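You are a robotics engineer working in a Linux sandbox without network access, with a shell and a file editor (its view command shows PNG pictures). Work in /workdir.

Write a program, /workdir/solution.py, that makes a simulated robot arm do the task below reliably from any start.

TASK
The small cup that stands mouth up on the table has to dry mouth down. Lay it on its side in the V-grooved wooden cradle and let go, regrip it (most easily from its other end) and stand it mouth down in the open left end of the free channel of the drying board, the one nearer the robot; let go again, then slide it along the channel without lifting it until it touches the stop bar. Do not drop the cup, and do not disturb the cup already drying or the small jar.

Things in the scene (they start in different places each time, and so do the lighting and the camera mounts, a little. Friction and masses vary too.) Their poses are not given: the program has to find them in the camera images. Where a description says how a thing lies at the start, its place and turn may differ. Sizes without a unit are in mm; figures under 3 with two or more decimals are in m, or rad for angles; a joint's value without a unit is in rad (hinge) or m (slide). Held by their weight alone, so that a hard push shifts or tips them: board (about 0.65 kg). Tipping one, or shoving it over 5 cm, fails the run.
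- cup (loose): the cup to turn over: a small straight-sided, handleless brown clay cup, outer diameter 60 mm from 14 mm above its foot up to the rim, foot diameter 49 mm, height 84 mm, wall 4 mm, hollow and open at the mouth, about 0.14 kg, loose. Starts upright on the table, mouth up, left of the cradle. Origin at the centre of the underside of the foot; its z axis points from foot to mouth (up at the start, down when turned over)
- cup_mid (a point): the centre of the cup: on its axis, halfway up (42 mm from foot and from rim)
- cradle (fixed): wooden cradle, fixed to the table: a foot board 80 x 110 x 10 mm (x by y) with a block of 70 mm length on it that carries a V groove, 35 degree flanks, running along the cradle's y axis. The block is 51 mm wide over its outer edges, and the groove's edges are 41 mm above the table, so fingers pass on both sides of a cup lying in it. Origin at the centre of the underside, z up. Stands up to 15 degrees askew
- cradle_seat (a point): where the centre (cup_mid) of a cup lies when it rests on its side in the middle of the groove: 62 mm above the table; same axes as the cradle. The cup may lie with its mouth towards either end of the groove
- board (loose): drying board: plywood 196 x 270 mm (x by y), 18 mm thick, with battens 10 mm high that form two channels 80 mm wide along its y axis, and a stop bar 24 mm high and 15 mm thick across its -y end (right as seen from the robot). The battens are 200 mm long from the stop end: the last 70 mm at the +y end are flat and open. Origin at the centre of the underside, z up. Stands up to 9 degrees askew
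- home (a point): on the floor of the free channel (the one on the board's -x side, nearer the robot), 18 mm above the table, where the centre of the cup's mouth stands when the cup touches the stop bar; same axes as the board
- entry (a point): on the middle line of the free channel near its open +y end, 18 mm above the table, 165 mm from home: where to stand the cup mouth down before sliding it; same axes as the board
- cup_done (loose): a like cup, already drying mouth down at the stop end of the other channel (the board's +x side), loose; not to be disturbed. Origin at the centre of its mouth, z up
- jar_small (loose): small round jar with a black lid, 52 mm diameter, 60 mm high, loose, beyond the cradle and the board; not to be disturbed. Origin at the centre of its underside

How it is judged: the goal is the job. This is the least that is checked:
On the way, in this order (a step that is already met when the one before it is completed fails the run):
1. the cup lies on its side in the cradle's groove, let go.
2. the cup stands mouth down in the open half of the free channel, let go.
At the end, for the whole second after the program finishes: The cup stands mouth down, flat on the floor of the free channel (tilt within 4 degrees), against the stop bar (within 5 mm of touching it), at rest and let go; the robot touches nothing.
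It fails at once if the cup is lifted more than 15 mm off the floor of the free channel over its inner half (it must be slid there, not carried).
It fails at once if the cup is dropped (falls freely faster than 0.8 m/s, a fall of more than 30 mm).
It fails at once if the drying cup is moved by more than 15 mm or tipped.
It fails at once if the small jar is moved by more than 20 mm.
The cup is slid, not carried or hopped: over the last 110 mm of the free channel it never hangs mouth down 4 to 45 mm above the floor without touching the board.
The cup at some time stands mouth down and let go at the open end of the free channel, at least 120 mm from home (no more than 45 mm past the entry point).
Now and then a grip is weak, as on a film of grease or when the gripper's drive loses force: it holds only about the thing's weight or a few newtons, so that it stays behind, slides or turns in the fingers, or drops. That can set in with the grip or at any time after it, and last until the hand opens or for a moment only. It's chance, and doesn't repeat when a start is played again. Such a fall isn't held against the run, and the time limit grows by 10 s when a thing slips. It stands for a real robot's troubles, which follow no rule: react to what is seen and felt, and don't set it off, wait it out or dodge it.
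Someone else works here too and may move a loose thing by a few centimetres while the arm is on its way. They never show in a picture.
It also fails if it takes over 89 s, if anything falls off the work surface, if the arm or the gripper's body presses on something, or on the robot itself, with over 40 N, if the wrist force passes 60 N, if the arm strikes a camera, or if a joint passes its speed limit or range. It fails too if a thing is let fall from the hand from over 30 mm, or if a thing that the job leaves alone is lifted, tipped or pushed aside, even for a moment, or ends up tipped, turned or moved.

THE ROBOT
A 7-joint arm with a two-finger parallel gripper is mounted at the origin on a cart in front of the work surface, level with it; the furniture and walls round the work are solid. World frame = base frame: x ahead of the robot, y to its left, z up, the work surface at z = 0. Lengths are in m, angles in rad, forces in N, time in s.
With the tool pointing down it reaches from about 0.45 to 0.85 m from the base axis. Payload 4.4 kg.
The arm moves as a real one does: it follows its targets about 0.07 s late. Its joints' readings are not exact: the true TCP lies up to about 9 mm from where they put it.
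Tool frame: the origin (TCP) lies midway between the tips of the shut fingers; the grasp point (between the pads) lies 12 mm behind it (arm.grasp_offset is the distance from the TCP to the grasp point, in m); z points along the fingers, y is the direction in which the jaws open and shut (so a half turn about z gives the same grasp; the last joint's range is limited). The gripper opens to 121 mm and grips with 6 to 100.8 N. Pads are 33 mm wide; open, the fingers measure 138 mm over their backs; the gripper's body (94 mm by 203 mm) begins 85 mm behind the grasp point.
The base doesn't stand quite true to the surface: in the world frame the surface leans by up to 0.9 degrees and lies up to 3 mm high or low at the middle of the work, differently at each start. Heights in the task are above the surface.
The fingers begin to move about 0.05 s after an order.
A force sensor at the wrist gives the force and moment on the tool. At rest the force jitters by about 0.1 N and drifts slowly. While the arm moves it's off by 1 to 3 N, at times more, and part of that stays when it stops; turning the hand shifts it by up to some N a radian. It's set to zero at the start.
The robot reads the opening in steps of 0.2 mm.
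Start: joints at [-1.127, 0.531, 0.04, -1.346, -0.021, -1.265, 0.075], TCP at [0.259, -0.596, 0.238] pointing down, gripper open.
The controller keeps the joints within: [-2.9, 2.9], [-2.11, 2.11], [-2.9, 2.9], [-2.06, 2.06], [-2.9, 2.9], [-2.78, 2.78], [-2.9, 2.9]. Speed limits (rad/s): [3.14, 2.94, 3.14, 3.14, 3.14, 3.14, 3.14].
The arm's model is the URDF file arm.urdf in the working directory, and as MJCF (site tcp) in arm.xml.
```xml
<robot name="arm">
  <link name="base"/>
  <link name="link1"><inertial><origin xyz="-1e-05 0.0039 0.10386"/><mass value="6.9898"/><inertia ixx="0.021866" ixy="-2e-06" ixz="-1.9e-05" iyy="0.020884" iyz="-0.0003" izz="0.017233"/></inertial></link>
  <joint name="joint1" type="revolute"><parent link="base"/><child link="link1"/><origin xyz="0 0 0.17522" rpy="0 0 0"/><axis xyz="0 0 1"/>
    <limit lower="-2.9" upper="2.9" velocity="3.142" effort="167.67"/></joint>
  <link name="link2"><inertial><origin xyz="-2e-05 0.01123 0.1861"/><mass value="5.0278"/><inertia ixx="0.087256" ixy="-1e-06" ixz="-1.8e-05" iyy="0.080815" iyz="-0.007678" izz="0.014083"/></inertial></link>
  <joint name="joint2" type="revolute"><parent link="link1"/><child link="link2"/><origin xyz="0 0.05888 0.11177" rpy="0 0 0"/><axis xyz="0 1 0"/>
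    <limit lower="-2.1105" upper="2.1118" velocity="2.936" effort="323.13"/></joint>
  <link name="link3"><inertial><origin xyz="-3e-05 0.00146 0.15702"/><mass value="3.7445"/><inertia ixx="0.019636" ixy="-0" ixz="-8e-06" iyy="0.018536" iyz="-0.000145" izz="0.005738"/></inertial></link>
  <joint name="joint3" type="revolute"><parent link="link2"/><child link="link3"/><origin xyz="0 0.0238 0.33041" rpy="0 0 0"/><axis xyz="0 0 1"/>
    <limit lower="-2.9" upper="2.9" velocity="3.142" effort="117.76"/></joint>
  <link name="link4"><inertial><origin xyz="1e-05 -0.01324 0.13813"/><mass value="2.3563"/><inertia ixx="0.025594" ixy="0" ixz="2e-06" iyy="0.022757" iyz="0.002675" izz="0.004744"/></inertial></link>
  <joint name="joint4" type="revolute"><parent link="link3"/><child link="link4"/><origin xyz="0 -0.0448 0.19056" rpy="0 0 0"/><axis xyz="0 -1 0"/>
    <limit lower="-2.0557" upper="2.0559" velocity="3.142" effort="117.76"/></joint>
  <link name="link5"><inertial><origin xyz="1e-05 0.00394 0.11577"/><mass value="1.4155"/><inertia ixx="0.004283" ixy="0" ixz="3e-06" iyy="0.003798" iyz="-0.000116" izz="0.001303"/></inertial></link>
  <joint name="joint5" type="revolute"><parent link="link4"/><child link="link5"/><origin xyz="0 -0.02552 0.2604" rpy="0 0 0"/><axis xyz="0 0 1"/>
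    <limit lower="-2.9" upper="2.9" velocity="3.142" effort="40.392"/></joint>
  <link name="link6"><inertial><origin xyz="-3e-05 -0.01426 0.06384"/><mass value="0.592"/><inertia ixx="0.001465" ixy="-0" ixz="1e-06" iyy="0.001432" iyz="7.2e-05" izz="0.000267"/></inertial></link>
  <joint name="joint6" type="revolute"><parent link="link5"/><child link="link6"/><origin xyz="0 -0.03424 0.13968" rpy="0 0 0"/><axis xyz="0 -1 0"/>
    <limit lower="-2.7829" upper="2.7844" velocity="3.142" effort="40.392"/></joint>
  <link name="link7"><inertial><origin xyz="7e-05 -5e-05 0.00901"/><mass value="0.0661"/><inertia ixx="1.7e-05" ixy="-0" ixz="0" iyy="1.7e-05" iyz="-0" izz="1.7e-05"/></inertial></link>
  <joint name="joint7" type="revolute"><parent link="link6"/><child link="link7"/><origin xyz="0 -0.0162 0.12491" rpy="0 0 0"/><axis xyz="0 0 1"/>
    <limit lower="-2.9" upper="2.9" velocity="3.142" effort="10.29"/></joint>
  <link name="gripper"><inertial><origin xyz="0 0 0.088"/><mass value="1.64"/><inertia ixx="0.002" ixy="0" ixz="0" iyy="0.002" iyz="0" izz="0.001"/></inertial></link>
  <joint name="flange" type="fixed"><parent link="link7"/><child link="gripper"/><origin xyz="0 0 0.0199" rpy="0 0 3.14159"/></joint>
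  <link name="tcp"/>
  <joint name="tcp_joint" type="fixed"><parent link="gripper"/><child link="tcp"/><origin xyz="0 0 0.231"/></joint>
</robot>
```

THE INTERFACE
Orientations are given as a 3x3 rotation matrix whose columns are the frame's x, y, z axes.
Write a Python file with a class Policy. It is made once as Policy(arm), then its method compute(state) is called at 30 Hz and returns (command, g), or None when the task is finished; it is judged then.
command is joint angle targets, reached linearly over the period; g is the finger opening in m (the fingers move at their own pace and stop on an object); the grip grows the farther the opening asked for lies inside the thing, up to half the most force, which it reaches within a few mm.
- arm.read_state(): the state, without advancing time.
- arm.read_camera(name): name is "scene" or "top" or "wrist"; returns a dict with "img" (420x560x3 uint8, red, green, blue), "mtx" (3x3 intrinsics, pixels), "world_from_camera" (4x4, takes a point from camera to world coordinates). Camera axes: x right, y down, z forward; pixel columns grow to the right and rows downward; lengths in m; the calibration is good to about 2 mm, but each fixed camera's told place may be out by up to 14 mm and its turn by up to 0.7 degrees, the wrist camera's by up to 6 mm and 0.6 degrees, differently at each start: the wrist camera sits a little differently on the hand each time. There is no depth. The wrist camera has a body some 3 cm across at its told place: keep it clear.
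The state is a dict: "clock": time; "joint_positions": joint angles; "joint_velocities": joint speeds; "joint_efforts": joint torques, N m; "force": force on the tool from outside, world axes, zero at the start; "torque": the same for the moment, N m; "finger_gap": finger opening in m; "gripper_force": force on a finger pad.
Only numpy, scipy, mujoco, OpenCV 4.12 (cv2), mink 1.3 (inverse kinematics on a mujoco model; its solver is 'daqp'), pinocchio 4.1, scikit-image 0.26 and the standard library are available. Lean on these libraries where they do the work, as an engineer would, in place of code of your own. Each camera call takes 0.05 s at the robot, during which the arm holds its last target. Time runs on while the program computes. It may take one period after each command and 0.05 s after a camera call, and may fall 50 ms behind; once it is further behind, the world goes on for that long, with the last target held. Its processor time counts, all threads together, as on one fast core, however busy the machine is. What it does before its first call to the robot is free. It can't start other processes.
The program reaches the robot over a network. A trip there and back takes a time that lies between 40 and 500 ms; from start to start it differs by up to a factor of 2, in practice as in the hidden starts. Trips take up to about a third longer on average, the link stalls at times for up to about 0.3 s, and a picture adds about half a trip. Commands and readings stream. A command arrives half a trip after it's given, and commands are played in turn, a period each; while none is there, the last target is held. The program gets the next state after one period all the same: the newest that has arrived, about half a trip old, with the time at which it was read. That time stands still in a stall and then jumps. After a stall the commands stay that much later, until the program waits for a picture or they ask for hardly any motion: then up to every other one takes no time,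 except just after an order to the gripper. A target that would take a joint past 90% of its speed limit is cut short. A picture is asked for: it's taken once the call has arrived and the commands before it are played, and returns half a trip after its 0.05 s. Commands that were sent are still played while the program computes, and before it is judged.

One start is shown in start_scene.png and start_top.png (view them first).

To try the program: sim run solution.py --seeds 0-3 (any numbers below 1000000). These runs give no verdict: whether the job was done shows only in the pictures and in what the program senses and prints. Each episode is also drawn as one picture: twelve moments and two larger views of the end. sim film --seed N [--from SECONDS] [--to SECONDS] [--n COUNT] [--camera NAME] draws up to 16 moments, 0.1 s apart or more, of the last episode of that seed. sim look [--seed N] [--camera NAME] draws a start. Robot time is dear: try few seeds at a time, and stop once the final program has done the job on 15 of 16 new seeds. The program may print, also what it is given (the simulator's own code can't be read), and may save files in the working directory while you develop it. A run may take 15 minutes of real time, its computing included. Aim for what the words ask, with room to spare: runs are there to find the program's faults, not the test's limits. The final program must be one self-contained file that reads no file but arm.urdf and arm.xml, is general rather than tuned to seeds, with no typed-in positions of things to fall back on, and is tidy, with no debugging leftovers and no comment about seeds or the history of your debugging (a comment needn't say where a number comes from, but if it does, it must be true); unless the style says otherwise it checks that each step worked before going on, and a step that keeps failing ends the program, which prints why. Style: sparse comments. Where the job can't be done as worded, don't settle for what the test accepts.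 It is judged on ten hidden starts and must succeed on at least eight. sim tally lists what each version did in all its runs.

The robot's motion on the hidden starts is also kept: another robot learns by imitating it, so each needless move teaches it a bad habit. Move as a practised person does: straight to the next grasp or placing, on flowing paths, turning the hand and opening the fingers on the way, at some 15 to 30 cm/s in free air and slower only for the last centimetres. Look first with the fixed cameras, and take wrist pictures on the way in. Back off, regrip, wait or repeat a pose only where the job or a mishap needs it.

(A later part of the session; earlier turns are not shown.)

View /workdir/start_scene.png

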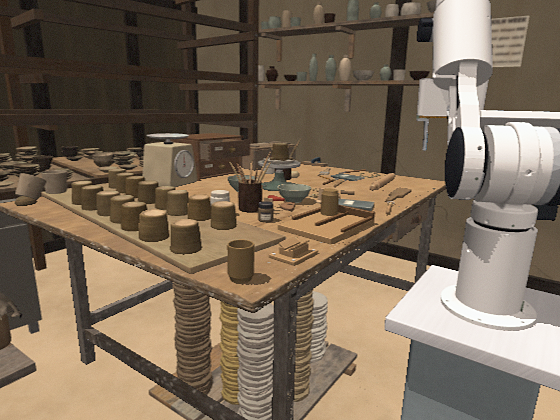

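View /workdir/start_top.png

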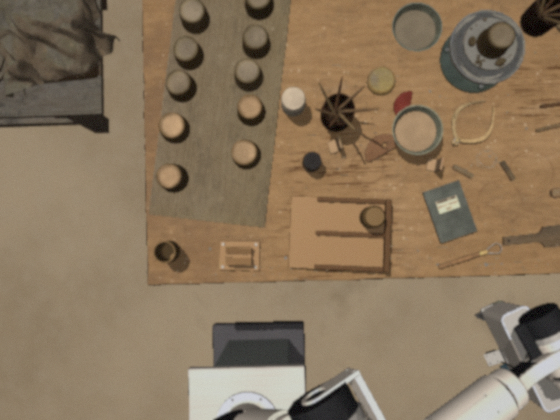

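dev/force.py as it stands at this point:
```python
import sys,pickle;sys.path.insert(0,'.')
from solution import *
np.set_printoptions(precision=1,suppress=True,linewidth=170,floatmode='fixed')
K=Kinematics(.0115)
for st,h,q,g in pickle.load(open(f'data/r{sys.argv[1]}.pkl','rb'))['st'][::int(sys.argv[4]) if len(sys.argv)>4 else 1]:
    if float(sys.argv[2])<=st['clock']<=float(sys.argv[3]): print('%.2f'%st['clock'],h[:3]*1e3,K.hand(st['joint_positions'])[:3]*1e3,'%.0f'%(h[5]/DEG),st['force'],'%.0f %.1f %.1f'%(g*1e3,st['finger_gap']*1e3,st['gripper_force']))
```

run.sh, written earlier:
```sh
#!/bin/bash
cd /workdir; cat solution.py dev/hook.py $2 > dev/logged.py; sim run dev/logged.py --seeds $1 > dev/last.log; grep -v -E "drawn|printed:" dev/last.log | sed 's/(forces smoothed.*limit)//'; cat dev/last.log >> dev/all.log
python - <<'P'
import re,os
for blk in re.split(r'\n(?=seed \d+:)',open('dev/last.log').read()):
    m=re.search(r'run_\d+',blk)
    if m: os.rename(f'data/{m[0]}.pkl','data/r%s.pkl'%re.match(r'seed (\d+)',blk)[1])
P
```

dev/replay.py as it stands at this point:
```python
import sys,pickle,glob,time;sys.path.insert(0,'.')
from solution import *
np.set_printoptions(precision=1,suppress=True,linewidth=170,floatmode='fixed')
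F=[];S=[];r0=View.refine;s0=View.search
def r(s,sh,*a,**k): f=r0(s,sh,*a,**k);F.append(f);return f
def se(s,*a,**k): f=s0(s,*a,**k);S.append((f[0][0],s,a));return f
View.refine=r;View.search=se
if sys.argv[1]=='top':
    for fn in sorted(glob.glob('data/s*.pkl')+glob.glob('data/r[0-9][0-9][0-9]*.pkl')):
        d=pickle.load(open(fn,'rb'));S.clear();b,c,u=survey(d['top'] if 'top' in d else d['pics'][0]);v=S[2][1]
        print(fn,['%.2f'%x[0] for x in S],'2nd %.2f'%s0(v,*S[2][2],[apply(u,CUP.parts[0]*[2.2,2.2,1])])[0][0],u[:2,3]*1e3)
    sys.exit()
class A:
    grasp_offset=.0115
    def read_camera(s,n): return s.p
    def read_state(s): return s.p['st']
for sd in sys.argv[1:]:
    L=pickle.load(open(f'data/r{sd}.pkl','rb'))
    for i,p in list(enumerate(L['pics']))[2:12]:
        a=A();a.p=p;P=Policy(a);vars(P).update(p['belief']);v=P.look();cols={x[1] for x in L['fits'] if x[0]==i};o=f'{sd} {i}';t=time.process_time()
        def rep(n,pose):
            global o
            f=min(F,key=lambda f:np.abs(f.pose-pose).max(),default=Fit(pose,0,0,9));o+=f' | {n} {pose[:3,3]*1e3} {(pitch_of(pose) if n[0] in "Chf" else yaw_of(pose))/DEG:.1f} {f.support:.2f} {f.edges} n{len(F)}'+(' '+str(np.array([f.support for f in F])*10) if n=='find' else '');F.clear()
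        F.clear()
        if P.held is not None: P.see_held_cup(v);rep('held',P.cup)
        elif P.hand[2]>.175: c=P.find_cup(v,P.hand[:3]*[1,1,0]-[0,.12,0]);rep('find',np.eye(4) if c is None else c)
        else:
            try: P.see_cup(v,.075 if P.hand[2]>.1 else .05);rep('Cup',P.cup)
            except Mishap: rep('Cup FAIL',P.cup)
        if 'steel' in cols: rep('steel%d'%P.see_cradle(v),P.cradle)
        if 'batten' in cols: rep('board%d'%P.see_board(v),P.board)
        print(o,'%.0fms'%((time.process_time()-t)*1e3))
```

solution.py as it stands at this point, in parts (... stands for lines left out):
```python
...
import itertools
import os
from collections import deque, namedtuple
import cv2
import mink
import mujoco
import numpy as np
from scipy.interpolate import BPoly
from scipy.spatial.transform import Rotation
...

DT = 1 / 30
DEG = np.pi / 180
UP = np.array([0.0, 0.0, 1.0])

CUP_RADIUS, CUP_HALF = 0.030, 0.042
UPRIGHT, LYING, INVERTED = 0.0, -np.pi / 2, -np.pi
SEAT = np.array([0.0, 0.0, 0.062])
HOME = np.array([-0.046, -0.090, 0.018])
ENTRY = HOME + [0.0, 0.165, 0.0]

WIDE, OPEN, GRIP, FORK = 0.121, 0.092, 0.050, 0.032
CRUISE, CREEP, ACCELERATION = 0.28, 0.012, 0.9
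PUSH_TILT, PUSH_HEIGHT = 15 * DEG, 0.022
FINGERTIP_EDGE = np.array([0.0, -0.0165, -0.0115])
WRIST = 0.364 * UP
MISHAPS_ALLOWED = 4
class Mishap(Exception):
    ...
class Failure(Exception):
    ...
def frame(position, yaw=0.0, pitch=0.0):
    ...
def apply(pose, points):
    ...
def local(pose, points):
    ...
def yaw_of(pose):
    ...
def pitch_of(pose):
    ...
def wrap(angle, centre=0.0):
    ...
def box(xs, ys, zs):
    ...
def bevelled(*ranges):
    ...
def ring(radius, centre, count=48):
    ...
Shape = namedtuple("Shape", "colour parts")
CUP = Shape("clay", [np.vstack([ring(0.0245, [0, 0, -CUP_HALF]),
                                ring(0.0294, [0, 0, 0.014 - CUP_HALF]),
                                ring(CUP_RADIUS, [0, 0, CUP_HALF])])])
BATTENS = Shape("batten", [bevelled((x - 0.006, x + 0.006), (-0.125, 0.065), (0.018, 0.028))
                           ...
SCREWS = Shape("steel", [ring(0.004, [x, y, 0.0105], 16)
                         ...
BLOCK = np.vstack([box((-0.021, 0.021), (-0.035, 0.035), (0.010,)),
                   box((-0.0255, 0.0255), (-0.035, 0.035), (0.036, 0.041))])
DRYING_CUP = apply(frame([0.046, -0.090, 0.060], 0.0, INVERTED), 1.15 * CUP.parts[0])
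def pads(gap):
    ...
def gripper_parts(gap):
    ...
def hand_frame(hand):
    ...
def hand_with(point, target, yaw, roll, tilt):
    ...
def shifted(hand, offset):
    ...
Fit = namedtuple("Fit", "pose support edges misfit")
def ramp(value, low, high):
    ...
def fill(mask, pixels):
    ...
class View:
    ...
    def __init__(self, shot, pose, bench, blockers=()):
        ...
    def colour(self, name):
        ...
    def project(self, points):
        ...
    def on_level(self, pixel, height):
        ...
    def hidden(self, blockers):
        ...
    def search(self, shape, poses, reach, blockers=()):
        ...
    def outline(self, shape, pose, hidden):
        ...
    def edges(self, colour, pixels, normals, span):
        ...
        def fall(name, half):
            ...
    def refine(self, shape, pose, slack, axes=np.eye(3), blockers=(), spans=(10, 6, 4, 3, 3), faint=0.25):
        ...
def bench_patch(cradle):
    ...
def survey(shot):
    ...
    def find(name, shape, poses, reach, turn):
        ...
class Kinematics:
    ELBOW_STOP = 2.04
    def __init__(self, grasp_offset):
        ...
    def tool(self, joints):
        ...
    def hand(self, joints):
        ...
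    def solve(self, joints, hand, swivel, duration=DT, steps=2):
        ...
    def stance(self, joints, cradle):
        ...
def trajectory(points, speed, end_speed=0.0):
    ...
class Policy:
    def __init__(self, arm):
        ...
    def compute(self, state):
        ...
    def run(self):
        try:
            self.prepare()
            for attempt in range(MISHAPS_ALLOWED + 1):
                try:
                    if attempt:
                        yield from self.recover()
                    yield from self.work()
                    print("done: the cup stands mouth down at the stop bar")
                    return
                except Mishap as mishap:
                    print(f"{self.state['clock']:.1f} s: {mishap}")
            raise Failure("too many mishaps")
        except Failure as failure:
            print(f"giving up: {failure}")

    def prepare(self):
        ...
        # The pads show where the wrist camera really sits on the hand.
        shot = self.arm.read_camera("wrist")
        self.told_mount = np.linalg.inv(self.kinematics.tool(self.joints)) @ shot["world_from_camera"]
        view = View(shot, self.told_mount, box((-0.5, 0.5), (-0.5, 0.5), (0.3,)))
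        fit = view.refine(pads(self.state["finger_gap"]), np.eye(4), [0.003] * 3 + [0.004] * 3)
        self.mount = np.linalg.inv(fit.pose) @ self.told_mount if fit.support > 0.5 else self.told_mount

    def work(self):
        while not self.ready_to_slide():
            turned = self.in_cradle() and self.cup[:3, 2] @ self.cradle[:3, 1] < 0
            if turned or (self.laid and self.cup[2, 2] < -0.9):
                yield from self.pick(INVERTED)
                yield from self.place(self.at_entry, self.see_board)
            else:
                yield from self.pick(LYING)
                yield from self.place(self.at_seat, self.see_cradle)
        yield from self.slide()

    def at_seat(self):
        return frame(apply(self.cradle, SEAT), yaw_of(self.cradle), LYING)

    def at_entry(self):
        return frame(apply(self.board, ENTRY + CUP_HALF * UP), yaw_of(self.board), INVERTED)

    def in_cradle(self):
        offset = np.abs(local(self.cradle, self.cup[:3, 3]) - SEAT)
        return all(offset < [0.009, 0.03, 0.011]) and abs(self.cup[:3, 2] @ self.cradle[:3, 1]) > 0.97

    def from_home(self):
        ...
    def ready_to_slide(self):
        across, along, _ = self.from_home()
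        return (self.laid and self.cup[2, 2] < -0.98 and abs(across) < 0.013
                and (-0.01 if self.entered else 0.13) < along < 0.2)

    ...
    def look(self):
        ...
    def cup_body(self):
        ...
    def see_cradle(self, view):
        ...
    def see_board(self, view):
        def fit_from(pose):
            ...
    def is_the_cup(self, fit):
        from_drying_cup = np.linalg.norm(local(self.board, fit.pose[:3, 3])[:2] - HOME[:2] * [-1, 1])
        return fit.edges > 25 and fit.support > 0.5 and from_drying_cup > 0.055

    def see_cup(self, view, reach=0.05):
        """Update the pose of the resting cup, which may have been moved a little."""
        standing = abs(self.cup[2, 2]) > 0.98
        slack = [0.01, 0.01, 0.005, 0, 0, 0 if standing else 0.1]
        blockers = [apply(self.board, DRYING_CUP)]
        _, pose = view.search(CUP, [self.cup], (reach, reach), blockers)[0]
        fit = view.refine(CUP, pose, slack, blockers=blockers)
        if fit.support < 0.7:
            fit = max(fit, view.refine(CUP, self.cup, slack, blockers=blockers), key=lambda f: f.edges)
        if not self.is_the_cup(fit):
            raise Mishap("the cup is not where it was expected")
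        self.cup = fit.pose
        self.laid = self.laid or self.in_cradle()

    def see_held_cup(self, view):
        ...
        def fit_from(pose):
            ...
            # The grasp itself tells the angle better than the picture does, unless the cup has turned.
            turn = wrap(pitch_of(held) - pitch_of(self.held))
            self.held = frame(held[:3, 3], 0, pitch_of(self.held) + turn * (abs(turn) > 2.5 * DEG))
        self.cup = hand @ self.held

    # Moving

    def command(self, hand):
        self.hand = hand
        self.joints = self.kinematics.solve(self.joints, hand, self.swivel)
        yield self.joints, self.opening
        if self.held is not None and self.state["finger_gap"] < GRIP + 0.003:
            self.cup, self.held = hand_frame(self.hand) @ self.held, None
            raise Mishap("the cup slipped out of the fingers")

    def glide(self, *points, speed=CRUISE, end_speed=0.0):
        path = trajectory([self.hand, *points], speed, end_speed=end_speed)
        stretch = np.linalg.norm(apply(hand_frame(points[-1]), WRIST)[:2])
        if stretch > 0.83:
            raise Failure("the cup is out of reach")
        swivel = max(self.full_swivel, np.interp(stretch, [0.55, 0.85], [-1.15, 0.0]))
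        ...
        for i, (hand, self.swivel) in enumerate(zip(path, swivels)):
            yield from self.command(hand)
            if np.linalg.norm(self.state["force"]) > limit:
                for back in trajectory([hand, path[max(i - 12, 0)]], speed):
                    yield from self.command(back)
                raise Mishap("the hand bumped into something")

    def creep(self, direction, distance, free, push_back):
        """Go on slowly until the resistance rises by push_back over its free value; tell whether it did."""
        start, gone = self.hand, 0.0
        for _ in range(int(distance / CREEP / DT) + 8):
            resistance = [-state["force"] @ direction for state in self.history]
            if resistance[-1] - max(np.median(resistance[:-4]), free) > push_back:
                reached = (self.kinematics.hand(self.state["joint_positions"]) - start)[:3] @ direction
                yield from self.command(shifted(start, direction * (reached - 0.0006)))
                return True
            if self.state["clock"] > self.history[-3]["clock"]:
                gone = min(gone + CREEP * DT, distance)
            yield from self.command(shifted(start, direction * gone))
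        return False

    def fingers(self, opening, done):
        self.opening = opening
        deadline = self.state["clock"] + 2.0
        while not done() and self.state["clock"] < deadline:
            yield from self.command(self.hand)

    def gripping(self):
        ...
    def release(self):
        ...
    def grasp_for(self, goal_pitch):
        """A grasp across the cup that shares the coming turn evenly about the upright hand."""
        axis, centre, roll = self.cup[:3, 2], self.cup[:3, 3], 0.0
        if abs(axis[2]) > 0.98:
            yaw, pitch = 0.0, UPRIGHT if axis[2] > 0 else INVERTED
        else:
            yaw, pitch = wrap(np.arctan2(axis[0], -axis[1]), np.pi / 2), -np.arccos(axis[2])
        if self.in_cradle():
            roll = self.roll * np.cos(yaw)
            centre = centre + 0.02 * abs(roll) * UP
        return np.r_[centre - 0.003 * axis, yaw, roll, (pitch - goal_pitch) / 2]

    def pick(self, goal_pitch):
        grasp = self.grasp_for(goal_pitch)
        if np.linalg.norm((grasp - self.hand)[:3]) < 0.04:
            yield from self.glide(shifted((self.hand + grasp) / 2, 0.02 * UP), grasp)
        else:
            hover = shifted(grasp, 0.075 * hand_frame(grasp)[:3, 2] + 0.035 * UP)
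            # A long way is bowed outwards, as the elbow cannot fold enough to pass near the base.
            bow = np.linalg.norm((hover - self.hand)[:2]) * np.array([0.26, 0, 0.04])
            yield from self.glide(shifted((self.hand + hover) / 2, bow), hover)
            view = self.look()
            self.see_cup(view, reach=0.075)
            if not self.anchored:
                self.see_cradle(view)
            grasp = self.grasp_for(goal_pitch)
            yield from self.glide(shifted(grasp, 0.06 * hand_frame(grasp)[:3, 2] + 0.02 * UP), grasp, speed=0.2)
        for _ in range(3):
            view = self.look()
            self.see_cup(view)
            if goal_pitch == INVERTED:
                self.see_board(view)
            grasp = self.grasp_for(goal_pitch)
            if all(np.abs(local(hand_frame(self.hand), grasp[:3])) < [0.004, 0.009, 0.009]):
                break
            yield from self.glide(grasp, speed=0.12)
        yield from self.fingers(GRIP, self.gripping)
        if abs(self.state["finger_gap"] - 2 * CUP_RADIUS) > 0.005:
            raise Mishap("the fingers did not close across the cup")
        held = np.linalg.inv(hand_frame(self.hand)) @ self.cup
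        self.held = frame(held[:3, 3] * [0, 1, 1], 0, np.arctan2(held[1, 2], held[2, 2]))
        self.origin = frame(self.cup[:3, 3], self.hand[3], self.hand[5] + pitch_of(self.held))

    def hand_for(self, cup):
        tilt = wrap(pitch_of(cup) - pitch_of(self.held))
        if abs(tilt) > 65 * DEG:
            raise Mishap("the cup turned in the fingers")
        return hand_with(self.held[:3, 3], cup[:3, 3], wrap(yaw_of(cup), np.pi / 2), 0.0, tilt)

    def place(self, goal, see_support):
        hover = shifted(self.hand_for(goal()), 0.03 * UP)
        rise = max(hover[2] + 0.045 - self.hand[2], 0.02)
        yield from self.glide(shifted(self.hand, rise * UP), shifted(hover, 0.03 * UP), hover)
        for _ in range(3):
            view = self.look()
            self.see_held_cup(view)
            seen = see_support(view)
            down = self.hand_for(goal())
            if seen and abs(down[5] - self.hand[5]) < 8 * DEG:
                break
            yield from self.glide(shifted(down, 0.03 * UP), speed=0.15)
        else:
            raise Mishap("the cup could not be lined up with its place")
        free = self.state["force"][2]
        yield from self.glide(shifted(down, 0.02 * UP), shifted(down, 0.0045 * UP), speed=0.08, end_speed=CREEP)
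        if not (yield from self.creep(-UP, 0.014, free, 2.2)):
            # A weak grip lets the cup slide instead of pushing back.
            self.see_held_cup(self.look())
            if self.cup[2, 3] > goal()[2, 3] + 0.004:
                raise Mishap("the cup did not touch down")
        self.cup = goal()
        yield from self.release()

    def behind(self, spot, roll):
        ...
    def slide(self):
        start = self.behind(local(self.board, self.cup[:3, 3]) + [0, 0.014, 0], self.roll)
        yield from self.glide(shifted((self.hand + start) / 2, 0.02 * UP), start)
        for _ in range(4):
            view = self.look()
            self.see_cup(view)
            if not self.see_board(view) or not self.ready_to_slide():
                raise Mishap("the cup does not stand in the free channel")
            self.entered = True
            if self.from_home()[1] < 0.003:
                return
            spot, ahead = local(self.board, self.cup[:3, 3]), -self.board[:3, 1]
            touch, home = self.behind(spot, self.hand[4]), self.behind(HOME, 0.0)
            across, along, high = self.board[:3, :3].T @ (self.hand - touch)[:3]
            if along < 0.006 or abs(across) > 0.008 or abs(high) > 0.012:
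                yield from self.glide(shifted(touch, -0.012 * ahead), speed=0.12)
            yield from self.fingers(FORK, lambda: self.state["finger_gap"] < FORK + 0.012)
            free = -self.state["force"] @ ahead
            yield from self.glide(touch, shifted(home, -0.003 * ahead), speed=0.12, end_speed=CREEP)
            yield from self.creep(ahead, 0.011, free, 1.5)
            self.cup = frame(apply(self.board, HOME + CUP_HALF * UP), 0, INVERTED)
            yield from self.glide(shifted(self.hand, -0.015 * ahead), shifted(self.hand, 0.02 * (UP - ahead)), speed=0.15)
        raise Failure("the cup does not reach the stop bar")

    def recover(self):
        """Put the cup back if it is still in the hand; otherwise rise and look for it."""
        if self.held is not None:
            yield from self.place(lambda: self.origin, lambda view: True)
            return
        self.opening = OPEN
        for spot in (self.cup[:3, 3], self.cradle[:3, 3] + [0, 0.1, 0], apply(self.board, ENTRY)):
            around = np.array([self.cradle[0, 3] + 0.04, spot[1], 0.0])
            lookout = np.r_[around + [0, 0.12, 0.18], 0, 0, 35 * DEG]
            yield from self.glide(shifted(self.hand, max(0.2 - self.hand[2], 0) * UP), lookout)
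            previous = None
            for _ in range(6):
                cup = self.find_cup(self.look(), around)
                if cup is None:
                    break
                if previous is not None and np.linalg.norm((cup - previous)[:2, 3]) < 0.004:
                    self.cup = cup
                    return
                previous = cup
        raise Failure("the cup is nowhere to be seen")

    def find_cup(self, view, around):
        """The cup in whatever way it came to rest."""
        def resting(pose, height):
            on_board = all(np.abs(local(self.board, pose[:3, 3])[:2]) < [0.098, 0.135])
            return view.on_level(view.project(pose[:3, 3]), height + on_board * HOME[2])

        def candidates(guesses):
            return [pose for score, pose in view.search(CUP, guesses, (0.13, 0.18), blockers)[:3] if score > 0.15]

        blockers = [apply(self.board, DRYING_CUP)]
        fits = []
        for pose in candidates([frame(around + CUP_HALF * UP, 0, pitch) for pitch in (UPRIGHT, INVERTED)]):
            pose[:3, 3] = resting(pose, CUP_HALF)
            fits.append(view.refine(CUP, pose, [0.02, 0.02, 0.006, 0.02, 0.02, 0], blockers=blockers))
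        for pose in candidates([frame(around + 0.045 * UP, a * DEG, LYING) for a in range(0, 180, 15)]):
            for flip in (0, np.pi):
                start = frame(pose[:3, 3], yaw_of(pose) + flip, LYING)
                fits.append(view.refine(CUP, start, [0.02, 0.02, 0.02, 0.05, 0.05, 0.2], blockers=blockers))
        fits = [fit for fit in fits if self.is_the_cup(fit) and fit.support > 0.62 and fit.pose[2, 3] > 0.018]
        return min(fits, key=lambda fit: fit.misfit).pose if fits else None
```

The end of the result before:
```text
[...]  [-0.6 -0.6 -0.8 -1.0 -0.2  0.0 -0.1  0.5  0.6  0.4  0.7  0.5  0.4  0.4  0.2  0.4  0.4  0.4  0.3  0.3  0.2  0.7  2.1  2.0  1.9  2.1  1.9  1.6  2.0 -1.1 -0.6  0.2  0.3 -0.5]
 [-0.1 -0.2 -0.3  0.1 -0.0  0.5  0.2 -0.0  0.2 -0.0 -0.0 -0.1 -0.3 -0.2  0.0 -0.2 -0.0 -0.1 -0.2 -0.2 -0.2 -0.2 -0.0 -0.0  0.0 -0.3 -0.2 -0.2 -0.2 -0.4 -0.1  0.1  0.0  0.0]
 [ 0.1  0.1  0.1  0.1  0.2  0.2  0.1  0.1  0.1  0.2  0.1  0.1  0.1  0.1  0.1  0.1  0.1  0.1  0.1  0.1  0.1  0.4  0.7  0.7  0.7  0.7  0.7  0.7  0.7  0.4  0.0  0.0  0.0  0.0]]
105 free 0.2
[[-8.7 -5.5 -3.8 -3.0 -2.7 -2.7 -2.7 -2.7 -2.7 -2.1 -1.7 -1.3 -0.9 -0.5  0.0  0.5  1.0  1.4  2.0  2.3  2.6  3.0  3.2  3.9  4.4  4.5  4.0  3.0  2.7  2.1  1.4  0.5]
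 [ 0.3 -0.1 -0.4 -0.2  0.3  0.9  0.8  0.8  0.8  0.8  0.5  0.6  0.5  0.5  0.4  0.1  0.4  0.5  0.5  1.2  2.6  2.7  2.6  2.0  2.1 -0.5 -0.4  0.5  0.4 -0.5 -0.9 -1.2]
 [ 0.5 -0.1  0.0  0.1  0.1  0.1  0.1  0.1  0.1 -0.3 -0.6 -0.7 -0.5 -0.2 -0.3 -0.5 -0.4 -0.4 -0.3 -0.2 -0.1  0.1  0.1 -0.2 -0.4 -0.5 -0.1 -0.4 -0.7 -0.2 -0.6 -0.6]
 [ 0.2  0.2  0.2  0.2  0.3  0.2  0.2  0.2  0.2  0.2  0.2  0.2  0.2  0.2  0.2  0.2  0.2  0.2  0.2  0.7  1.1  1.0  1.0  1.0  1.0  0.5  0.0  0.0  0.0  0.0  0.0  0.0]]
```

```bash
cd /workdir; python - <<'E'
s=open('solution.py').read()
def rep(a,b):
    global s
    assert a in s,a
    s=s.replace(a,b)
def between(a,b,new):
    global s
    i=s.index(a);j=s.index(b,i);s=s[:i]+new+s[j:]
between("    def creep(","    def fingers(",'''    def creep(self, direction, distance, speed, touching):
        """Go on slowly until touching, holding still while the link stalls; tell whether it touched."""
        start, gone, tail = self.hand, 0.0, 0
        while tail < 6:
            if touching():
                reached = (self.kinematics.hand(self.state["joint_positions"]) - start)[:3] @ direction
                yield from self.command(shifted(start, direction * (reached - 0.0006)))
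                return True
            if self.state["clock"] > self.history[-3]["clock"]:
                tail += gone >= distance
                gone = min(gone + speed * DT, distance)
            yield from self.command(shifted(start, direction * gone))
        return False

''')
rep('''        free = self.state["force"][2]
''','''        landed = max(self.state["force"][2], self.history[0]["force"][2]) + 2.5
''')
rep("self.creep(-UP, 0.014, free, 2.2)",'self.creep(-UP, 0.014, CREEP, lambda: self.state["force"][2] > landed)')
between('            free = -self.state["force"] @ ahead','            self.cup = frame(apply(self.board, HOME','''            yield from self.glide(touch, shifted(home, -0.0015 * ahead), speed=0.13, end_speed=CREEP)
            # The board gives way too easily for the wrist sensor, but the pads feel the cup wedge between them.
            wedged = 2 * np.median([state["gripper_force"] for state in self.history]) + 0.1
            yield from self.creep(ahead, 0.007, 0.7 * CREEP, lambda: self.state["gripper_force"] > wedged)
''')
between("    def work(","    def at_entry(",'''    def work(self):
        while not self.ready_to_slide():
            if self.in_cradle() or (self.laid and self.cup[2, 2] < -0.9):
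                yield from self.pick(INVERTED)
                yield from self.place(self.at_entry, self.see_board)
            else:
                # A fallen cup goes in whichever way round suits the last joint's range.
                reverse = abs(self.cup[2, 2]) < STANDING and self.cup[:2, 2] @ [-0.5, 0.87] > 0
                pitch = -LYING if reverse else LYING
                yield from self.pick(pitch)
                yield from self.place(lambda: self.at_seat(pitch), self.see_cradle)
        yield from self.slide()

    def at_seat(self, pitch):
        return frame(apply(self.cradle, SEAT), yaw_of(self.cradle), pitch)

''')
rep("SEAT = np.array","STANDING = np.cos(11 * DEG)\nSEAT = np.array")
rep("self.cup[2, 2] < -0.98","self.cup[2, 2] < -STANDING")
rep("abs(self.cup[2, 2]) > 0.98","abs(self.cup[2, 2]) > STANDING")
rep("slack = [0.01, 0.01, 0.005, 0, 0, 0 if standing else 0.1]","lean = 0 if standing or self.in_cradle() else 0.05\n        slack = [0.01, 0.01, 0.005, lean, lean, 0 if standing else 0.1]")
between("        axis, centre, roll =","    def pick(",'''        axis = self.cup[:3, 2]
        centre = self.cup[:3, 3] - 0.003 * axis
        roll = self.roll if self.in_cradle() else 0.0
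        if abs(axis[2]) > STANDING:
            yaw, pitch = 0.0, UPRIGHT if axis[2] > 0 else INVERTED
        else:
            side = np.copysign(1, axis[1] if goal_pitch == INVERTED else goal_pitch)
            yaw, pitch = np.arctan2(-side * axis[0], side * axis[1]), side * np.arccos(axis[2])
            centre += (0.003 + 0.02 * roll) * UP
        return np.r_[centre, yaw, roll, wrap(pitch - goal_pitch) / 2]

''')
between('''        for _ in range(3):
            view = self.look()
            self.see_cup(view)
            if goal_pitch''',"        held = np.linalg.inv(hand_frame(self.hand))",'''        for _ in range(4):
            view = self.look()
            self.see_cup(view)
            if goal_pitch == INVERTED:
                self.see_board(view)
            grasp = self.grasp_for(goal_pitch)
            if np.linalg.norm((grasp - self.hand)[:3]) > 0.012:
                yield from self.glide(grasp, speed=0.12)
                continue
            self.opening = GRIP
            yield from self.glide(np.r_[grasp[:3], self.hand[3:]])
            yield from self.fingers(GRIP, self.gripping)
            if abs(self.state["finger_gap"] - 2 * CUP_RADIUS) < 0.005 and self.state["gripper_force"] > 15:
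                break
            yield from self.fingers(OPEN, lambda: self.state["finger_gap"] > OPEN - 0.01)
        else:
            raise Mishap("the fingers get no firm grip on the cup")
''')
rep("wrap(yaw_of(cup), np.pi / 2), 0.0, tilt","yaw_of(cup), 0.0, tilt")
rep('''        self.opening = OPEN
        for spot''','''        self.opening, self.full_swivel = OPEN, -1.1
        for spot''')
rep("for _ in range(6):\n                cup =","for _ in range(12):\n                cup =")
rep("[0.02, 0.02, 0.02, 0.05, 0.05, 0.2], blockers=blockers))","[0.02, 0.02, 0.02, 0.2, 0.2, 0.2], blockers=blockers,\n                                        spans=(14, 10, 8, 6, 4, 3, 3)))")
open('solution.py','w').write(s)
E
cat > dev/inject.py <<'E'

_Q=Policy
class Policy(_Q):
    n=0
    def place(s,goal,see):
        s.n+=1
        k=int(open('/workdir/dev/case').read())
        c=s.cradle[:3,3]
        if s.n==1 and k<3:
            yaw,pitch=[(0.7,LYING),(-0.4,-LYING),(0,UPRIGHT)][k]
            g=frame([c[0]+.02,c[1]+.14,c[2]+(.042 if k==2 else .03)],yaw,pitch)
            if k==1: g=frame(g[:3,3],0,pitch)
            yield from super().place(lambda:g,lambda v:True)
            s.cup=frame(c+[0,.1,.1],0,-1);raise Mishap('injected')
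        yield from super().place(goal,see)
    def pick(s,p):
        if s.n==0 and int(open('/workdir/dev/case').read())==1: p=-LYING;s.full_swivel=-1.1
        yield from super().pick(p)
E
for k in 0 1 2; do echo $k > dev/case; dev/run.sh $(echo 12 18 7 | cut -d' ' -f$((k+1))) dev/inject.py; done; python dev/replay.py 12 18 7
```

```text
seed 12: ran (29.42 s, 0.26 s of it while the program computed)
  peaks : {'wrist_N': 12.65, 'joint_speed': 0.71}
    creep t=9.0 True -0.5 mm
    9.2 s: injected
    run_161092
    recovered [470. 112.  24.] [ 0.64 -0.77 -0.03]
    creep t=17.3 True 5.3 mm
    creep t=22.6 True 5.0 mm
    creep t=27.3 True 4.3 mm
    done: the cup stands mouth down at the stop bar
    run_161092 stance -1.1 0 from_home [ 0.2 -1.  -0.8] q4min -1.977
1 run
seed 18: ran (29.62 s, 0.38 s of it while the program computed)
  peaks : {'wrist_N': 22.49, 'joint_speed': 0.48}; upsets: ['cup was moved 35 mm at 3.6 s']
    creep t=9.3 True 3.4 mm
    9.6 s: injected
    run_417801
    recovered [497. 121.  27.] [-0.02  1.    0.03]
    creep t=17.0 True 4.4 mm
    creep t=22.9 True 6.9 mm
    creep t=27.5 True 5.9 mm
    done: the cup stands mouth down at the stop bar
    run_417801 stance -1.1 0 from_home [-1.5 -1.3 -0.7] q4min -1.952
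1 run
seed 7: ran (28.48 s, 0.22 s of it while the program computed)
  peaks : {'wrist_N': 13.13, 'joint_speed': 0.56}
    creep t=7.7 True -0.8 mm
    8.0 s: injected
    run_108206
    recovered [475. 153.  46.] [-0.   -0.02  1.  ]
    creep t=15.5 True 3.2 mm
    creep t=21.6 True 3.8 mm
    creep t=26.4 True 4.5 mm
    done: the cup stands mouth down at the stop bar
    run_108206 stance -1.1 0 from_home [-0.9 -1.2 -0.9] q4min -1.971
1 run
12 2 | Cup [471.9 196.3  40.1] 0.0 0.96 105 n1 | steel1 [456.2 -22.7  -2.8] -11.5 1.00 23 n1 18ms
12 3 | Cup [471.5 194.7  38.9] 0.0 0.95 125 n1 11ms
12 4 | held [473.9 116.7  54.2] -90.0 0.99 87 n1 7ms
12 5 | find [469.4 111.5  23.6] -91.9 0.99 74 n8 [3.0 2.5 9.9 7.7 9.9 7.7 9.9 7.8] 75ms
12 6 | find [469.6 111.7  24.2] -91.5 1.00 74 n8 [ 2.6  3.2 10.0  8.0 10.0  7.8 10.0  8.0] 75ms
12 7 | Cup [471.0 112.5  27.2] -89.1 0.99 95 n1 9ms
12 8 | Cup [469.9 111.4  29.3] -88.6 0.99 87 n1 10ms
12 9 | held [456.0 -23.4  89.0] -90.0 0.98 60 n1 | steel1 [458.5 -25.4   1.4] -11.2 1.00 28 n1 15ms
12 10 | Cup [455.5 -25.3  59.3] -90.0 1.00 82 n1 | board1 [ 556.7 -254.0   -1.2] 1.1 0.81 111 n1 30ms
12 11 | held [ 507.6 -179.3   85.8] -179.9 1.00 56 n1 | board1 [ 558.3 -260.0    7.1] 1.0 0.81 124 n1 37ms
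18 2 | Cup [504.4 233.7  47.2] 0.0 0.97 100 n1 | steel0 [477.3 -18.2   0.0] 2.4 0.00 0 n1 25ms
18 3 | Cup [503.3 230.7  49.4] 0.0 0.90 71 n2 18ms
18 4 | held [497.0 120.0  57.9] -269.9 0.98 53 n1 5ms
18 5 | find [496.6 120.8  26.4] -87.5 0.96 81 n8 [4.0 4.3 7.6 9.2 7.6 9.6 9.6 7.6] 79ms
18 6 | find [496.6 121.1  26.7] -88.5 0.96 80 n8 [4.6 2.6 7.7 9.6 7.7 9.4 9.8 7.5] 76ms
18 7 | Cup [498.5 121.8  30.1] -89.3 0.99 95 n1 | steel1 [476.4 -24.6   1.7] 2.4 1.00 42 n1 22ms
18 8 | Cup [497.6 120.9  33.1] -90.5 0.99 83 n1 15ms
18 9 | held [476.1 -26.5  94.7] -270.0 0.98 58 n1 | steel1 [476.7 -25.9   2.9] 2.6 1.00 26 n1 18ms
18 10 | Cup [475.6 -29.6  65.5] -270.0 0.96 119 n1 | board0 [ 522.8 -316.9    0.0] 4.0 0.00 0 n2 78ms
18 11 | held [ 471.9 -247.5   87.9] -180.0 0.85 72 n1 | board1 [ 523.9 -321.2   -0.1] 4.1 0.84 93 n1 28ms
7 2 | Cup [477.1 210.6  48.3] 0.0 0.87 98 n1 | steel1 [454.5  11.1  -3.2] 9.8 1.00 24 n1 16ms
7 3 | Cup [477.3 207.6  45.7] 0.0 0.88 115 n1 11ms
7 4 | held [473.8 150.2  68.2] 0.1 0.98 85 n1 6ms
7 5 | find [474.8 152.8  45.7] -1.0 0.97 91 n8 [9.7 9.4 7.1 7.6 7.8 6.7 6.4 7.7] 79ms
7 6 | find [474.6 153.4  46.5] -1.2 0.97 91 n8 [9.7 9.4 6.6 8.4 8.4 6.7 7.7 6.7] 76ms
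7 7 | Cup [474.1 152.8  45.5] -1.2 0.91 99 n1 7ms
7 8 | Cup [474.3 150.3  44.1] -1.2 0.96 123 n1 10ms
7 9 | held [453.2  11.1  84.4] -89.9 0.98 90 n1 | steel1 [457.0   8.8   4.4] 10.7 1.00 32 n1 13ms
7 10 | Cup [454.1   9.4  63.0] -90.0 0.97 78 n1 | board1 [ 550.8 -299.3   -8.2] -4.4 0.65 63 n2 39ms
7 11 | held [ 509.1 -220.2   78.8] -179.9 1.00 55 n1 | board1 [ 554.0 -292.7    4.2] -3.5 0.89 139 n1 30ms
```

```bash
cd /workdir; python dev/force.py 7 6.7 8.0; echo; python dev/force.py 12 8.3 9.2; cat > dev/amb.py <<'E'
import sys;sys.argv=['','7'];exec(open('dev/replay.py').read().split("for sd in sys.argv")[0])
for sd,i in[(s,2) for s in(3,8,100,101,102,103,104,105,12,7)]+[(7,5),(7,6),(3,9),(3,10)]:
    p=pickle.load(open(f'data/r{sd}.pkl','rb'))['pics'][i];a=A();a.p=p;P=Policy(a);vars(P).update(p['belief']);F.clear()
    c=P.find_cup(P.look(),P.hand[:3]*[1,1,0]-[0,.08,0]);print(sd,i,c[2,2].round(2),[(round(float(f.pose[2,2])),round(float(f.misfit),2),round(f.pose[2,3]*1e3)) for f in F[:4]])
E
python dev/amb.py
```

```text
6.72 [474.5 151.7  71.3] [476.5 176.5  93.5] 45 [-0.9 -0.3  2.3] 50 59.0 50.3
6.75 [474.5 151.3  68.8] [476.3 170.5  93.5] 45 [-0.5 -2.2  2.7] 50 59.0 50.3
6.79 [474.5 151.1  67.3] [475.7 162.0  90.6] 45 [-0.1 -3.3  1.6] 50 59.0 50.3
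6.83 [474.5 151.1  66.4] [475.1 157.0  86.7] 45 [-0.3 -3.2 -0.2] 50 59.0 50.3
6.86 [474.5 151.1  66.0] [474.6 153.7  82.1] 45 [ 0.2 -2.6 -0.7] 50 59.0 50.3
6.89 [474.5 151.1  65.8] [474.2 151.8  77.5] 45 [-0.2 -1.4 -2.1] 50 59.0 50.3
6.92 [474.5 151.1  65.8] [474.1 151.0  74.2] 45 [-0.0 -1.5 -2.3] 50 59.0 50.3
7.13 [474.4 151.1  65.4] [474.1 150.5  65.5] 45 [ 0.0  0.0 -1.3] 50 59.0 50.3
7.17 [474.4 151.1  64.6] [474.2 150.7  65.6] 45 [-0.0  0.1 -1.2] 50 59.0 50.3
7.20 [474.4 151.0  63.2] [474.3 150.9  65.8] 45 [ 0.0  0.1 -1.0] 50 59.0 50.3
7.23 [474.4 151.0  61.3] [474.4 151.1  66.0] 45 [-0.3  0.2 -0.9] 50 59.0 50.3
7.27 [474.3 151.0  58.9] [474.4 151.2  66.0] 45 [ 0.0  0.1 -0.7] 50 59.0 50.3
7.30 [474.3 150.9  56.3] [474.5 151.3  65.8] 45 [ 0.1  0.2 -0.4] 50 59.0 50.3
7.33 [474.3 150.9  53.6] [474.6 151.4  65.4] 45 [ 0.3  0.1 -0.4] 50 59.0 50.3
7.36 [474.2 150.9  51.0] [474.7 151.5  64.8] 45 [ 0.2  0.2 -0.3] 50 59.0 50.3
7.39 [474.2 150.9  48.3] [474.9 151.6  63.3] 45 [ 0.1  0.1 -0.3] 50 59.0 50.3
7.43 [474.2 150.9  46.0] [474.9 151.6  60.7] 45 [ 0.0 -0.1 -0.3] 50 59.0 50.3
7.46 [474.2 150.9  44.0] [474.9 151.6  58.7] 45 [ 0.1  0.2 -0.8] 50 59.0 50.3
7.50 [474.2 150.9  42.6] [474.9 151.5  55.1] 45 [-0.2  0.1 -1.1] 50 59.0 50.3
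7.53 [474.2 150.9  41.7] [474.8 151.3  52.2] 45 [-0.2  0.2 -1.2] 50 59.0 50.3
7.55 [474.2 150.9  41.3] [474.7 151.2  50.8] 45 [-0.1 -0.3 -1.3] 50 59.0 50.3
7.60 [474.2 150.9  40.9] [474.5 150.9  46.7] 45 [ 0.2  0.6 -1.5] 50 59.0 50.3
7.62 [474.2 150.9  40.5] [474.4 150.7  45.4] 45 [ 0.2  0.3 -1.9] 50 59.0 50.3
7.66 [474.2 150.9  40.1] [474.2 150.4  42.9] 45 [ 0.3  0.5 -2.3] 50 59.0 50.3
7.70 [474.2 150.9  42.0] [474.0 150.2  41.4] 45 [-1.0  2.9  8.2] 50 59.0 50.3
7.72 [474.2 150.9  42.0] [474.1 149.8  41.4] 45 [-0.6  1.6  9.9] 92 59.0 50.3
7.77 [474.2 150.9  42.0] [474.2 149.7  41.4] 45 [-0.5  1.1  6.5] 92 59.0 50.3
7.80 [474.2 150.9  42.0] [474.2 149.7  41.4] 45 [-0.6  0.9  7.8] 92 59.0 50.3
7.83 [474.2 150.9  42.0] [474.2 149.7  41.4] 45 [-0.7  0.2  4.7] 92 59.0 50.3
7.87 [474.2 150.9  42.0] [474.3 149.9  41.5] 45 [ 0.7  0.4 -1.1] 92 59.0 50.3
7.90 [474.2 150.9  42.0] [474.2 150.2  41.7] 45 [-0.4  0.0 -0.1] 92 60.3 0.0
7.93 [474.2 150.9  42.0] [474.3 150.3  41.8] 45 [-0.2  0.1  0.1] 92 63.6 0.0
7.96 [474.2 150.9  42.1] [474.3 150.4  41.9] 45 [0.1 0.4 0.2] 92 66.8 0.0
7.98 [474.2 150.9  42.3] [474.3 150.4  42.0] 45 [-0.0 -0.1 -0.0] 92 70.4 0.0

8.38 [474.3 119.5  57.1] [473.8 118.8  57.1] -45 [ 0.1 -0.3 -1.4] 50 58.6 50.3
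8.42 [474.3 119.5  56.7] [474.1 119.1  57.8] -45 [-0.2  0.1 -1.1] 50 58.6 50.3
8.45 [474.5 119.4  55.8] [474.3 119.4  58.3] -45 [ 0.1  0.3 -1.2] 50 58.6 50.3
8.48 [474.6 119.2  54.4] [474.5 119.6  58.7] -45 [-0.2  0.3 -1.1] 50 58.6 50.3
8.51 [474.8 118.9  52.5] [474.6 119.7  58.7] -45 [ 0.0  0.3 -1.2] 50 58.6 50.3
8.55 [475.0 118.7  50.1] [474.8 119.8  58.7] -45 [-0.3  0.2 -0.8] 50 58.6 50.3
8.58 [475.2 118.5  47.5] [474.9 119.9  58.4] -45 [-0.2 -0.3 -1.0] 50 58.6 50.3
8.62 [475.4 118.4  44.8] [475.0 120.0  57.7] -45 [-0.3  0.1 -0.8] 50 58.6 50.3
8.65 [475.5 118.3  42.2] [475.0 120.1  56.5] -45 [-0.3  0.1 -0.1] 50 58.6 50.3
8.68 [475.6 118.2  39.5] [475.2 120.1  54.4] -45 [-0.6  0.4 -0.5] 50 58.6 50.3
8.72 [475.6 118.1  37.1] [475.4 119.9  51.7] -45 [-0.1  0.4 -1.0] 50 58.6 50.3
8.75 [475.6 118.1  35.2] [475.6 119.6  48.6] -45 [ 0.4  0.7 -1.3] 50 58.6 50.3
8.78 [475.6 118.1  33.8] [475.6 119.4  46.1] -45 [-0.3  0.3 -1.5] 50 58.6 50.3
8.82 [475.6 118.1  32.9] [475.5 119.0  42.1] -45 [-0.0  0.4 -1.3] 50 58.6 50.3
8.85 [475.6 118.1  32.5] [475.3 118.7  39.1] -45 [-0.0  0.0 -2.2] 50 58.6 50.3
8.88 [475.6 118.1  32.1] [475.2 118.5  36.4] -45 [-0.0 -0.4 -1.9] 50 58.6 50.3
8.92 [475.6 118.1  31.7] [475.0 118.3  34.2] -45 [-0.4 -0.4 -2.3] 50 58.6 50.3
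8.94 [475.6 118.1  31.3] [474.9 118.2  33.0] -45 [ 0.8 -0.9 -0.3] 50 58.6 50.3
8.97 [475.6 118.1  33.0] [474.7 118.4  32.4] -45 [ 0.9 -0.3 10.6] 50 58.6 50.4
9.02 [475.6 118.1  33.0] [474.7 118.5  32.3] -45 [ 0.1 -0.8 12.1] 92 58.6 50.4
9.05 [475.6 118.1  33.0] [474.7 118.4  32.4] -45 [-0.9 -0.1 11.1] 92 58.6 50.4
9.07 [475.6 118.1  33.0] [474.7 118.4  32.4] -45 [-1.5 -0.2 11.1] 92 58.6 50.4
9.11 [475.6 118.1  33.0] [474.8 118.4  32.4] -45 [-1.7 -1.0  7.7] 92 58.6 50.4
9.14 [475.6 118.1  33.0] [475.0 118.4  32.7] -45 [-0.4 -0.2  2.2] 92 58.8 12.7
9.18 [475.6 118.1  33.0] [475.2 118.4  32.7] -45 [-0.2 -0.0  0.5] 92 61.2 0.0
3 2 1.0 [(1, 0.29, 39), (-1, 0.43, 56), (0, 0.89, 48), (0, 0.85, 80)]
8 2 1.0 [(1, 0.22, 42), (-1, 0.56, 57), (-1, 0.79, 22), (0, 0.71, 85)]
100 2 1.0 [(1, 0.5, 40), (-1, 0.83, 55), (0, 1.22, 40), (0, 1.04, 32)]
101 2 1.0 [(1, 0.35, 37), (-1, 0.62, 51), (1, 0.84, -7), (-1, 0.78, 18)]
102 2 1.0 [(1, 0.29, 44), (-1, 0.58, 55), (0, 0.73, 27), (0, 0.91, 25)]
103 2 1.0 [(1, 0.47, 38), (-1, 0.78, 48), (0, 0.75, 27), (0, 0.9, 22)]
104 2 1.0 [(1, 0.36, 44), (-1, 0.7, 56), (-1, 0.81, 31), (0, 0.95, 20)]
105 2 1.0 [(1, 0.37, 45), (-1, 0.76, 57), (0, 0.79, 25), (0, 0.98, 22)]
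12 2 1.0 [(1, 0.29, 40), (-1, 0.69, 53), (0, 0.82, 29), (-1, 0.98, 4)]
7 2 1.0 [(1, 0.46, 47), (-1, 0.73, 60), (0, 0.88, 6), (0, 1.05, 22)]
7 5 1.0 [(1, 0.34, 46), (-1, 0.57, 59), (1, 0.82, 6), (-1, 0.7, 22)]
7 6 1.0 [(1, 0.37, 46), (-1, 0.62, 60), (1, 0.87, 12), (-1, 0.59, 15)]
3 9 -1.0 [(1, 1.22, 64), (-1, 0.28, 56), (-1, 0.67, 44), (0, 0.8, 47)]
3 10 -1.0 [(1, 1.13, 61), (-1, 0.44, 56), (0, 0.73, 36), (0, 0.87, 34)]
```

```bash
cd /workdir; python - <<'E'
s=open('solution.py').read()
def rep(a,b):
    global s
    assert a in s,a
    s=s.replace(a,b)
rep('''        return fit.edges > 25 and fit.support > 0.5 and from_drying_cup > 0.055''','''        lowest = apply(fit.pose, CUP.parts[0])[:, 2].min()
        return fit.edges > 25 and fit.support > 0.5 and from_drying_cup > 0.055 and -0.018 < lowest < 0.055''')
rep(" and fit.support > 0.62 and fit.pose[2, 3] > 0.018"," and fit.support > 0.62")
rep("[0.02, 0.02, 0.006, 0.02, 0.02, 0]","[0.02, 0.02, 0.006, 0, 0, 0]")
rep("[0.009, 0.03, 0.011]","[0.011, 0.03, 0.014]")
rep('''    def command(self, hand):
        self.hand = hand
        self.joints = self.kinematics.solve(self.joints, hand, self.swivel)
        yield self.joints, self.opening
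        if self.held is not None and self.state["finger_gap"] < GRIP + 0.003:
            self.cup, self.held = hand_frame(self.hand) @ self.held, None
''','''    def command(self, hand):
        stride, self.hand = hand - self.hand, hand
        self.joints = self.kinematics.solve(self.joints, hand, self.swivel)
        yield self.joints, self.opening
        if self.held is not None and self.state["finger_gap"] < GRIP + 0.002:
            self.cup, self.held = hand_frame(hand - 10 * stride) @ self.held, None
            for share in np.linspace(0.85, 0.1, 6):
                yield from self.command(self.hand + share * stride)
''')
rep('''        rise = max(hover[2] + 0.045 - self.hand[2], 0.02)
        yield from self.glide(shifted(self.hand, rise * UP), shifted(hover, 0.03 * UP), hover)''','''        lifted = shifted(self.hand, max(hover[2] + 0.03 - self.hand[2], 0.02) * UP)
        yield from self.glide(lifted, lifted, shifted(hover, 0.03 * UP), hover)''')
rep('''            if goal_pitch == INVERTED:
                self.see_board(view)''','''            if goal_pitch == INVERTED:
                if not self.laid:
                    raise Mishap("the cup does not lie in the groove")
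                self.see_board(view)''')
rep('''    def pick(self, goal_pitch):
''','''    def pick(self, goal_pitch):
        if all(np.abs(self.from_home()[:2]) < [0.04, 0.08]):
            raise Failure("the cup fell into the inner half of the channel, where it may not be lifted")
''')
rep("shifted(home, -0.0015 * ahead)","shifted(home, -0.001 * ahead)")
rep("self.creep(ahead, 0.007,","self.creep(ahead, 0.008,")
rep('''            yield from self.glide(shifted(self.hand, -0.015 * ahead), shifted(self.hand, 0.02 * (UP - ahead)), speed=0.15)''','''            yield from self.glide(shifted(self.hand, -0.015 * ahead), shifted(self.hand, 0.02 * (UP - ahead)))''')
rep('''print("done: the cup stands mouth down at the stop bar")''','''print(f"done: the cup stands mouth down, {1000 * self.from_home()[1]:.1f} mm from the stop bar")''')
open('solution.py','w').write(s)
E
cat > dev/inject2.py <<'E'

_Q=Policy
class Policy(_Q):
    n=0;t=0
    def place(s,goal,see):
        s.n+=1
        if s.n in(1,3):
            s.t=36
            for _ in range(6): yield from s.command(s.hand)
        yield from super().place(goal,see)
    def compute(s,st):
        r=super().compute(st)
        if r and s.t>0: s.t-=1;return r[0],.068
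        return r
E
dev/run.sh 17 dev/inject2.py; sim run solution.py --seeds 200-205 | sed 's/(forces smoothed.*limit)//'
```

```text
seed 17: ran (46.0 s, 0.7 s of it while the program computed)
  peaks : {'wrist_N': 12.31, 'joint_speed': 0.58}
    7.8 s: the cup slipped out of the fingers
    run_493316
    recovered [427. 175.  49.] [0. 0. 1.]
    13.4 s: the cup slipped out of the fingers
    run_493316
    recovered [426. 169.  46.] [0. 0. 1.]
    19.5 s: the cup slipped out of the fingers
    run_493316
    recovered [427. 169.  48.] [0. 0. 1.]
    25.1 s: the cup slipped out of the fingers
    run_493316
    recovered [426. 166.  46.] [0. 0. 1.]
    creep t=32.9 True 2.5 mm
    creep t=39.0 True 4.5 mm
    creep t=43.9 True 2.9 mm
    done: the cup stands mouth down, -0.3 mm from the stop bar
    run_493316 stance -1.1 0.1 from_home [-0.2 -0.3 -0. ] q4min -2.040
1 run
seed 200: ran (23.13 s)
  peaks : {'wrist_N': 16.42, 'joint_speed': 0.64}
  printed:
    done: the cup stands mouth down, -0.2 mm from the stop bar
seed 201: ran (21.97 s)
  peaks : {'wrist_N': 13.11, 'joint_speed': 0.54}
  printed:
    done: the cup stands mouth down, -0.4 mm from the stop bar
seed 202: ran (22.2 s)
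  peaks : {'wrist_N': 22.45, 'joint_speed': 0.57}
  printed:
    done: the cup stands mouth down, -0.8 mm from the stop bar
seed 203: ran (23.33 s)
  peaks : {'wrist_N': 20.65, 'joint_speed': 0.64}; upsets: ['cup was moved 23 mm at 3.1 s']
  printed:
    done: the cup stands mouth down, -0.7 mm from the stop bar
seed 204: ran (23.34 s)
  peaks : {'wrist_N': 16.62, 'joint_speed': 0.58}
  printed:
    done: the cup stands mouth down, -1.7 mm from the stop bar
seed 205: ran (22.17 s)
  peaks : {'wrist_N': 16.99, 'joint_speed': 0.66}; upsets: ['cup was moved 21 mm at 3.1 s']
  printed:
    done: the cup stands mouth down, -0.1 mm from the stop bar
seed 200 drawn, picture: /workdir/pics/film_51_200.png
seed 201 drawn, picture: /workdir/pics/film_51_201.png
seed 202 drawn, picture: /workdir/pics/film_51_202.png
seed 203 drawn, picture: /workdir/pics/film_51_203.png
seed 204 drawn, picture: /workdir/pics/film_51_204.png
seed 205 drawn, picture: /workdir/pics/film_51_205.png
6 run
```

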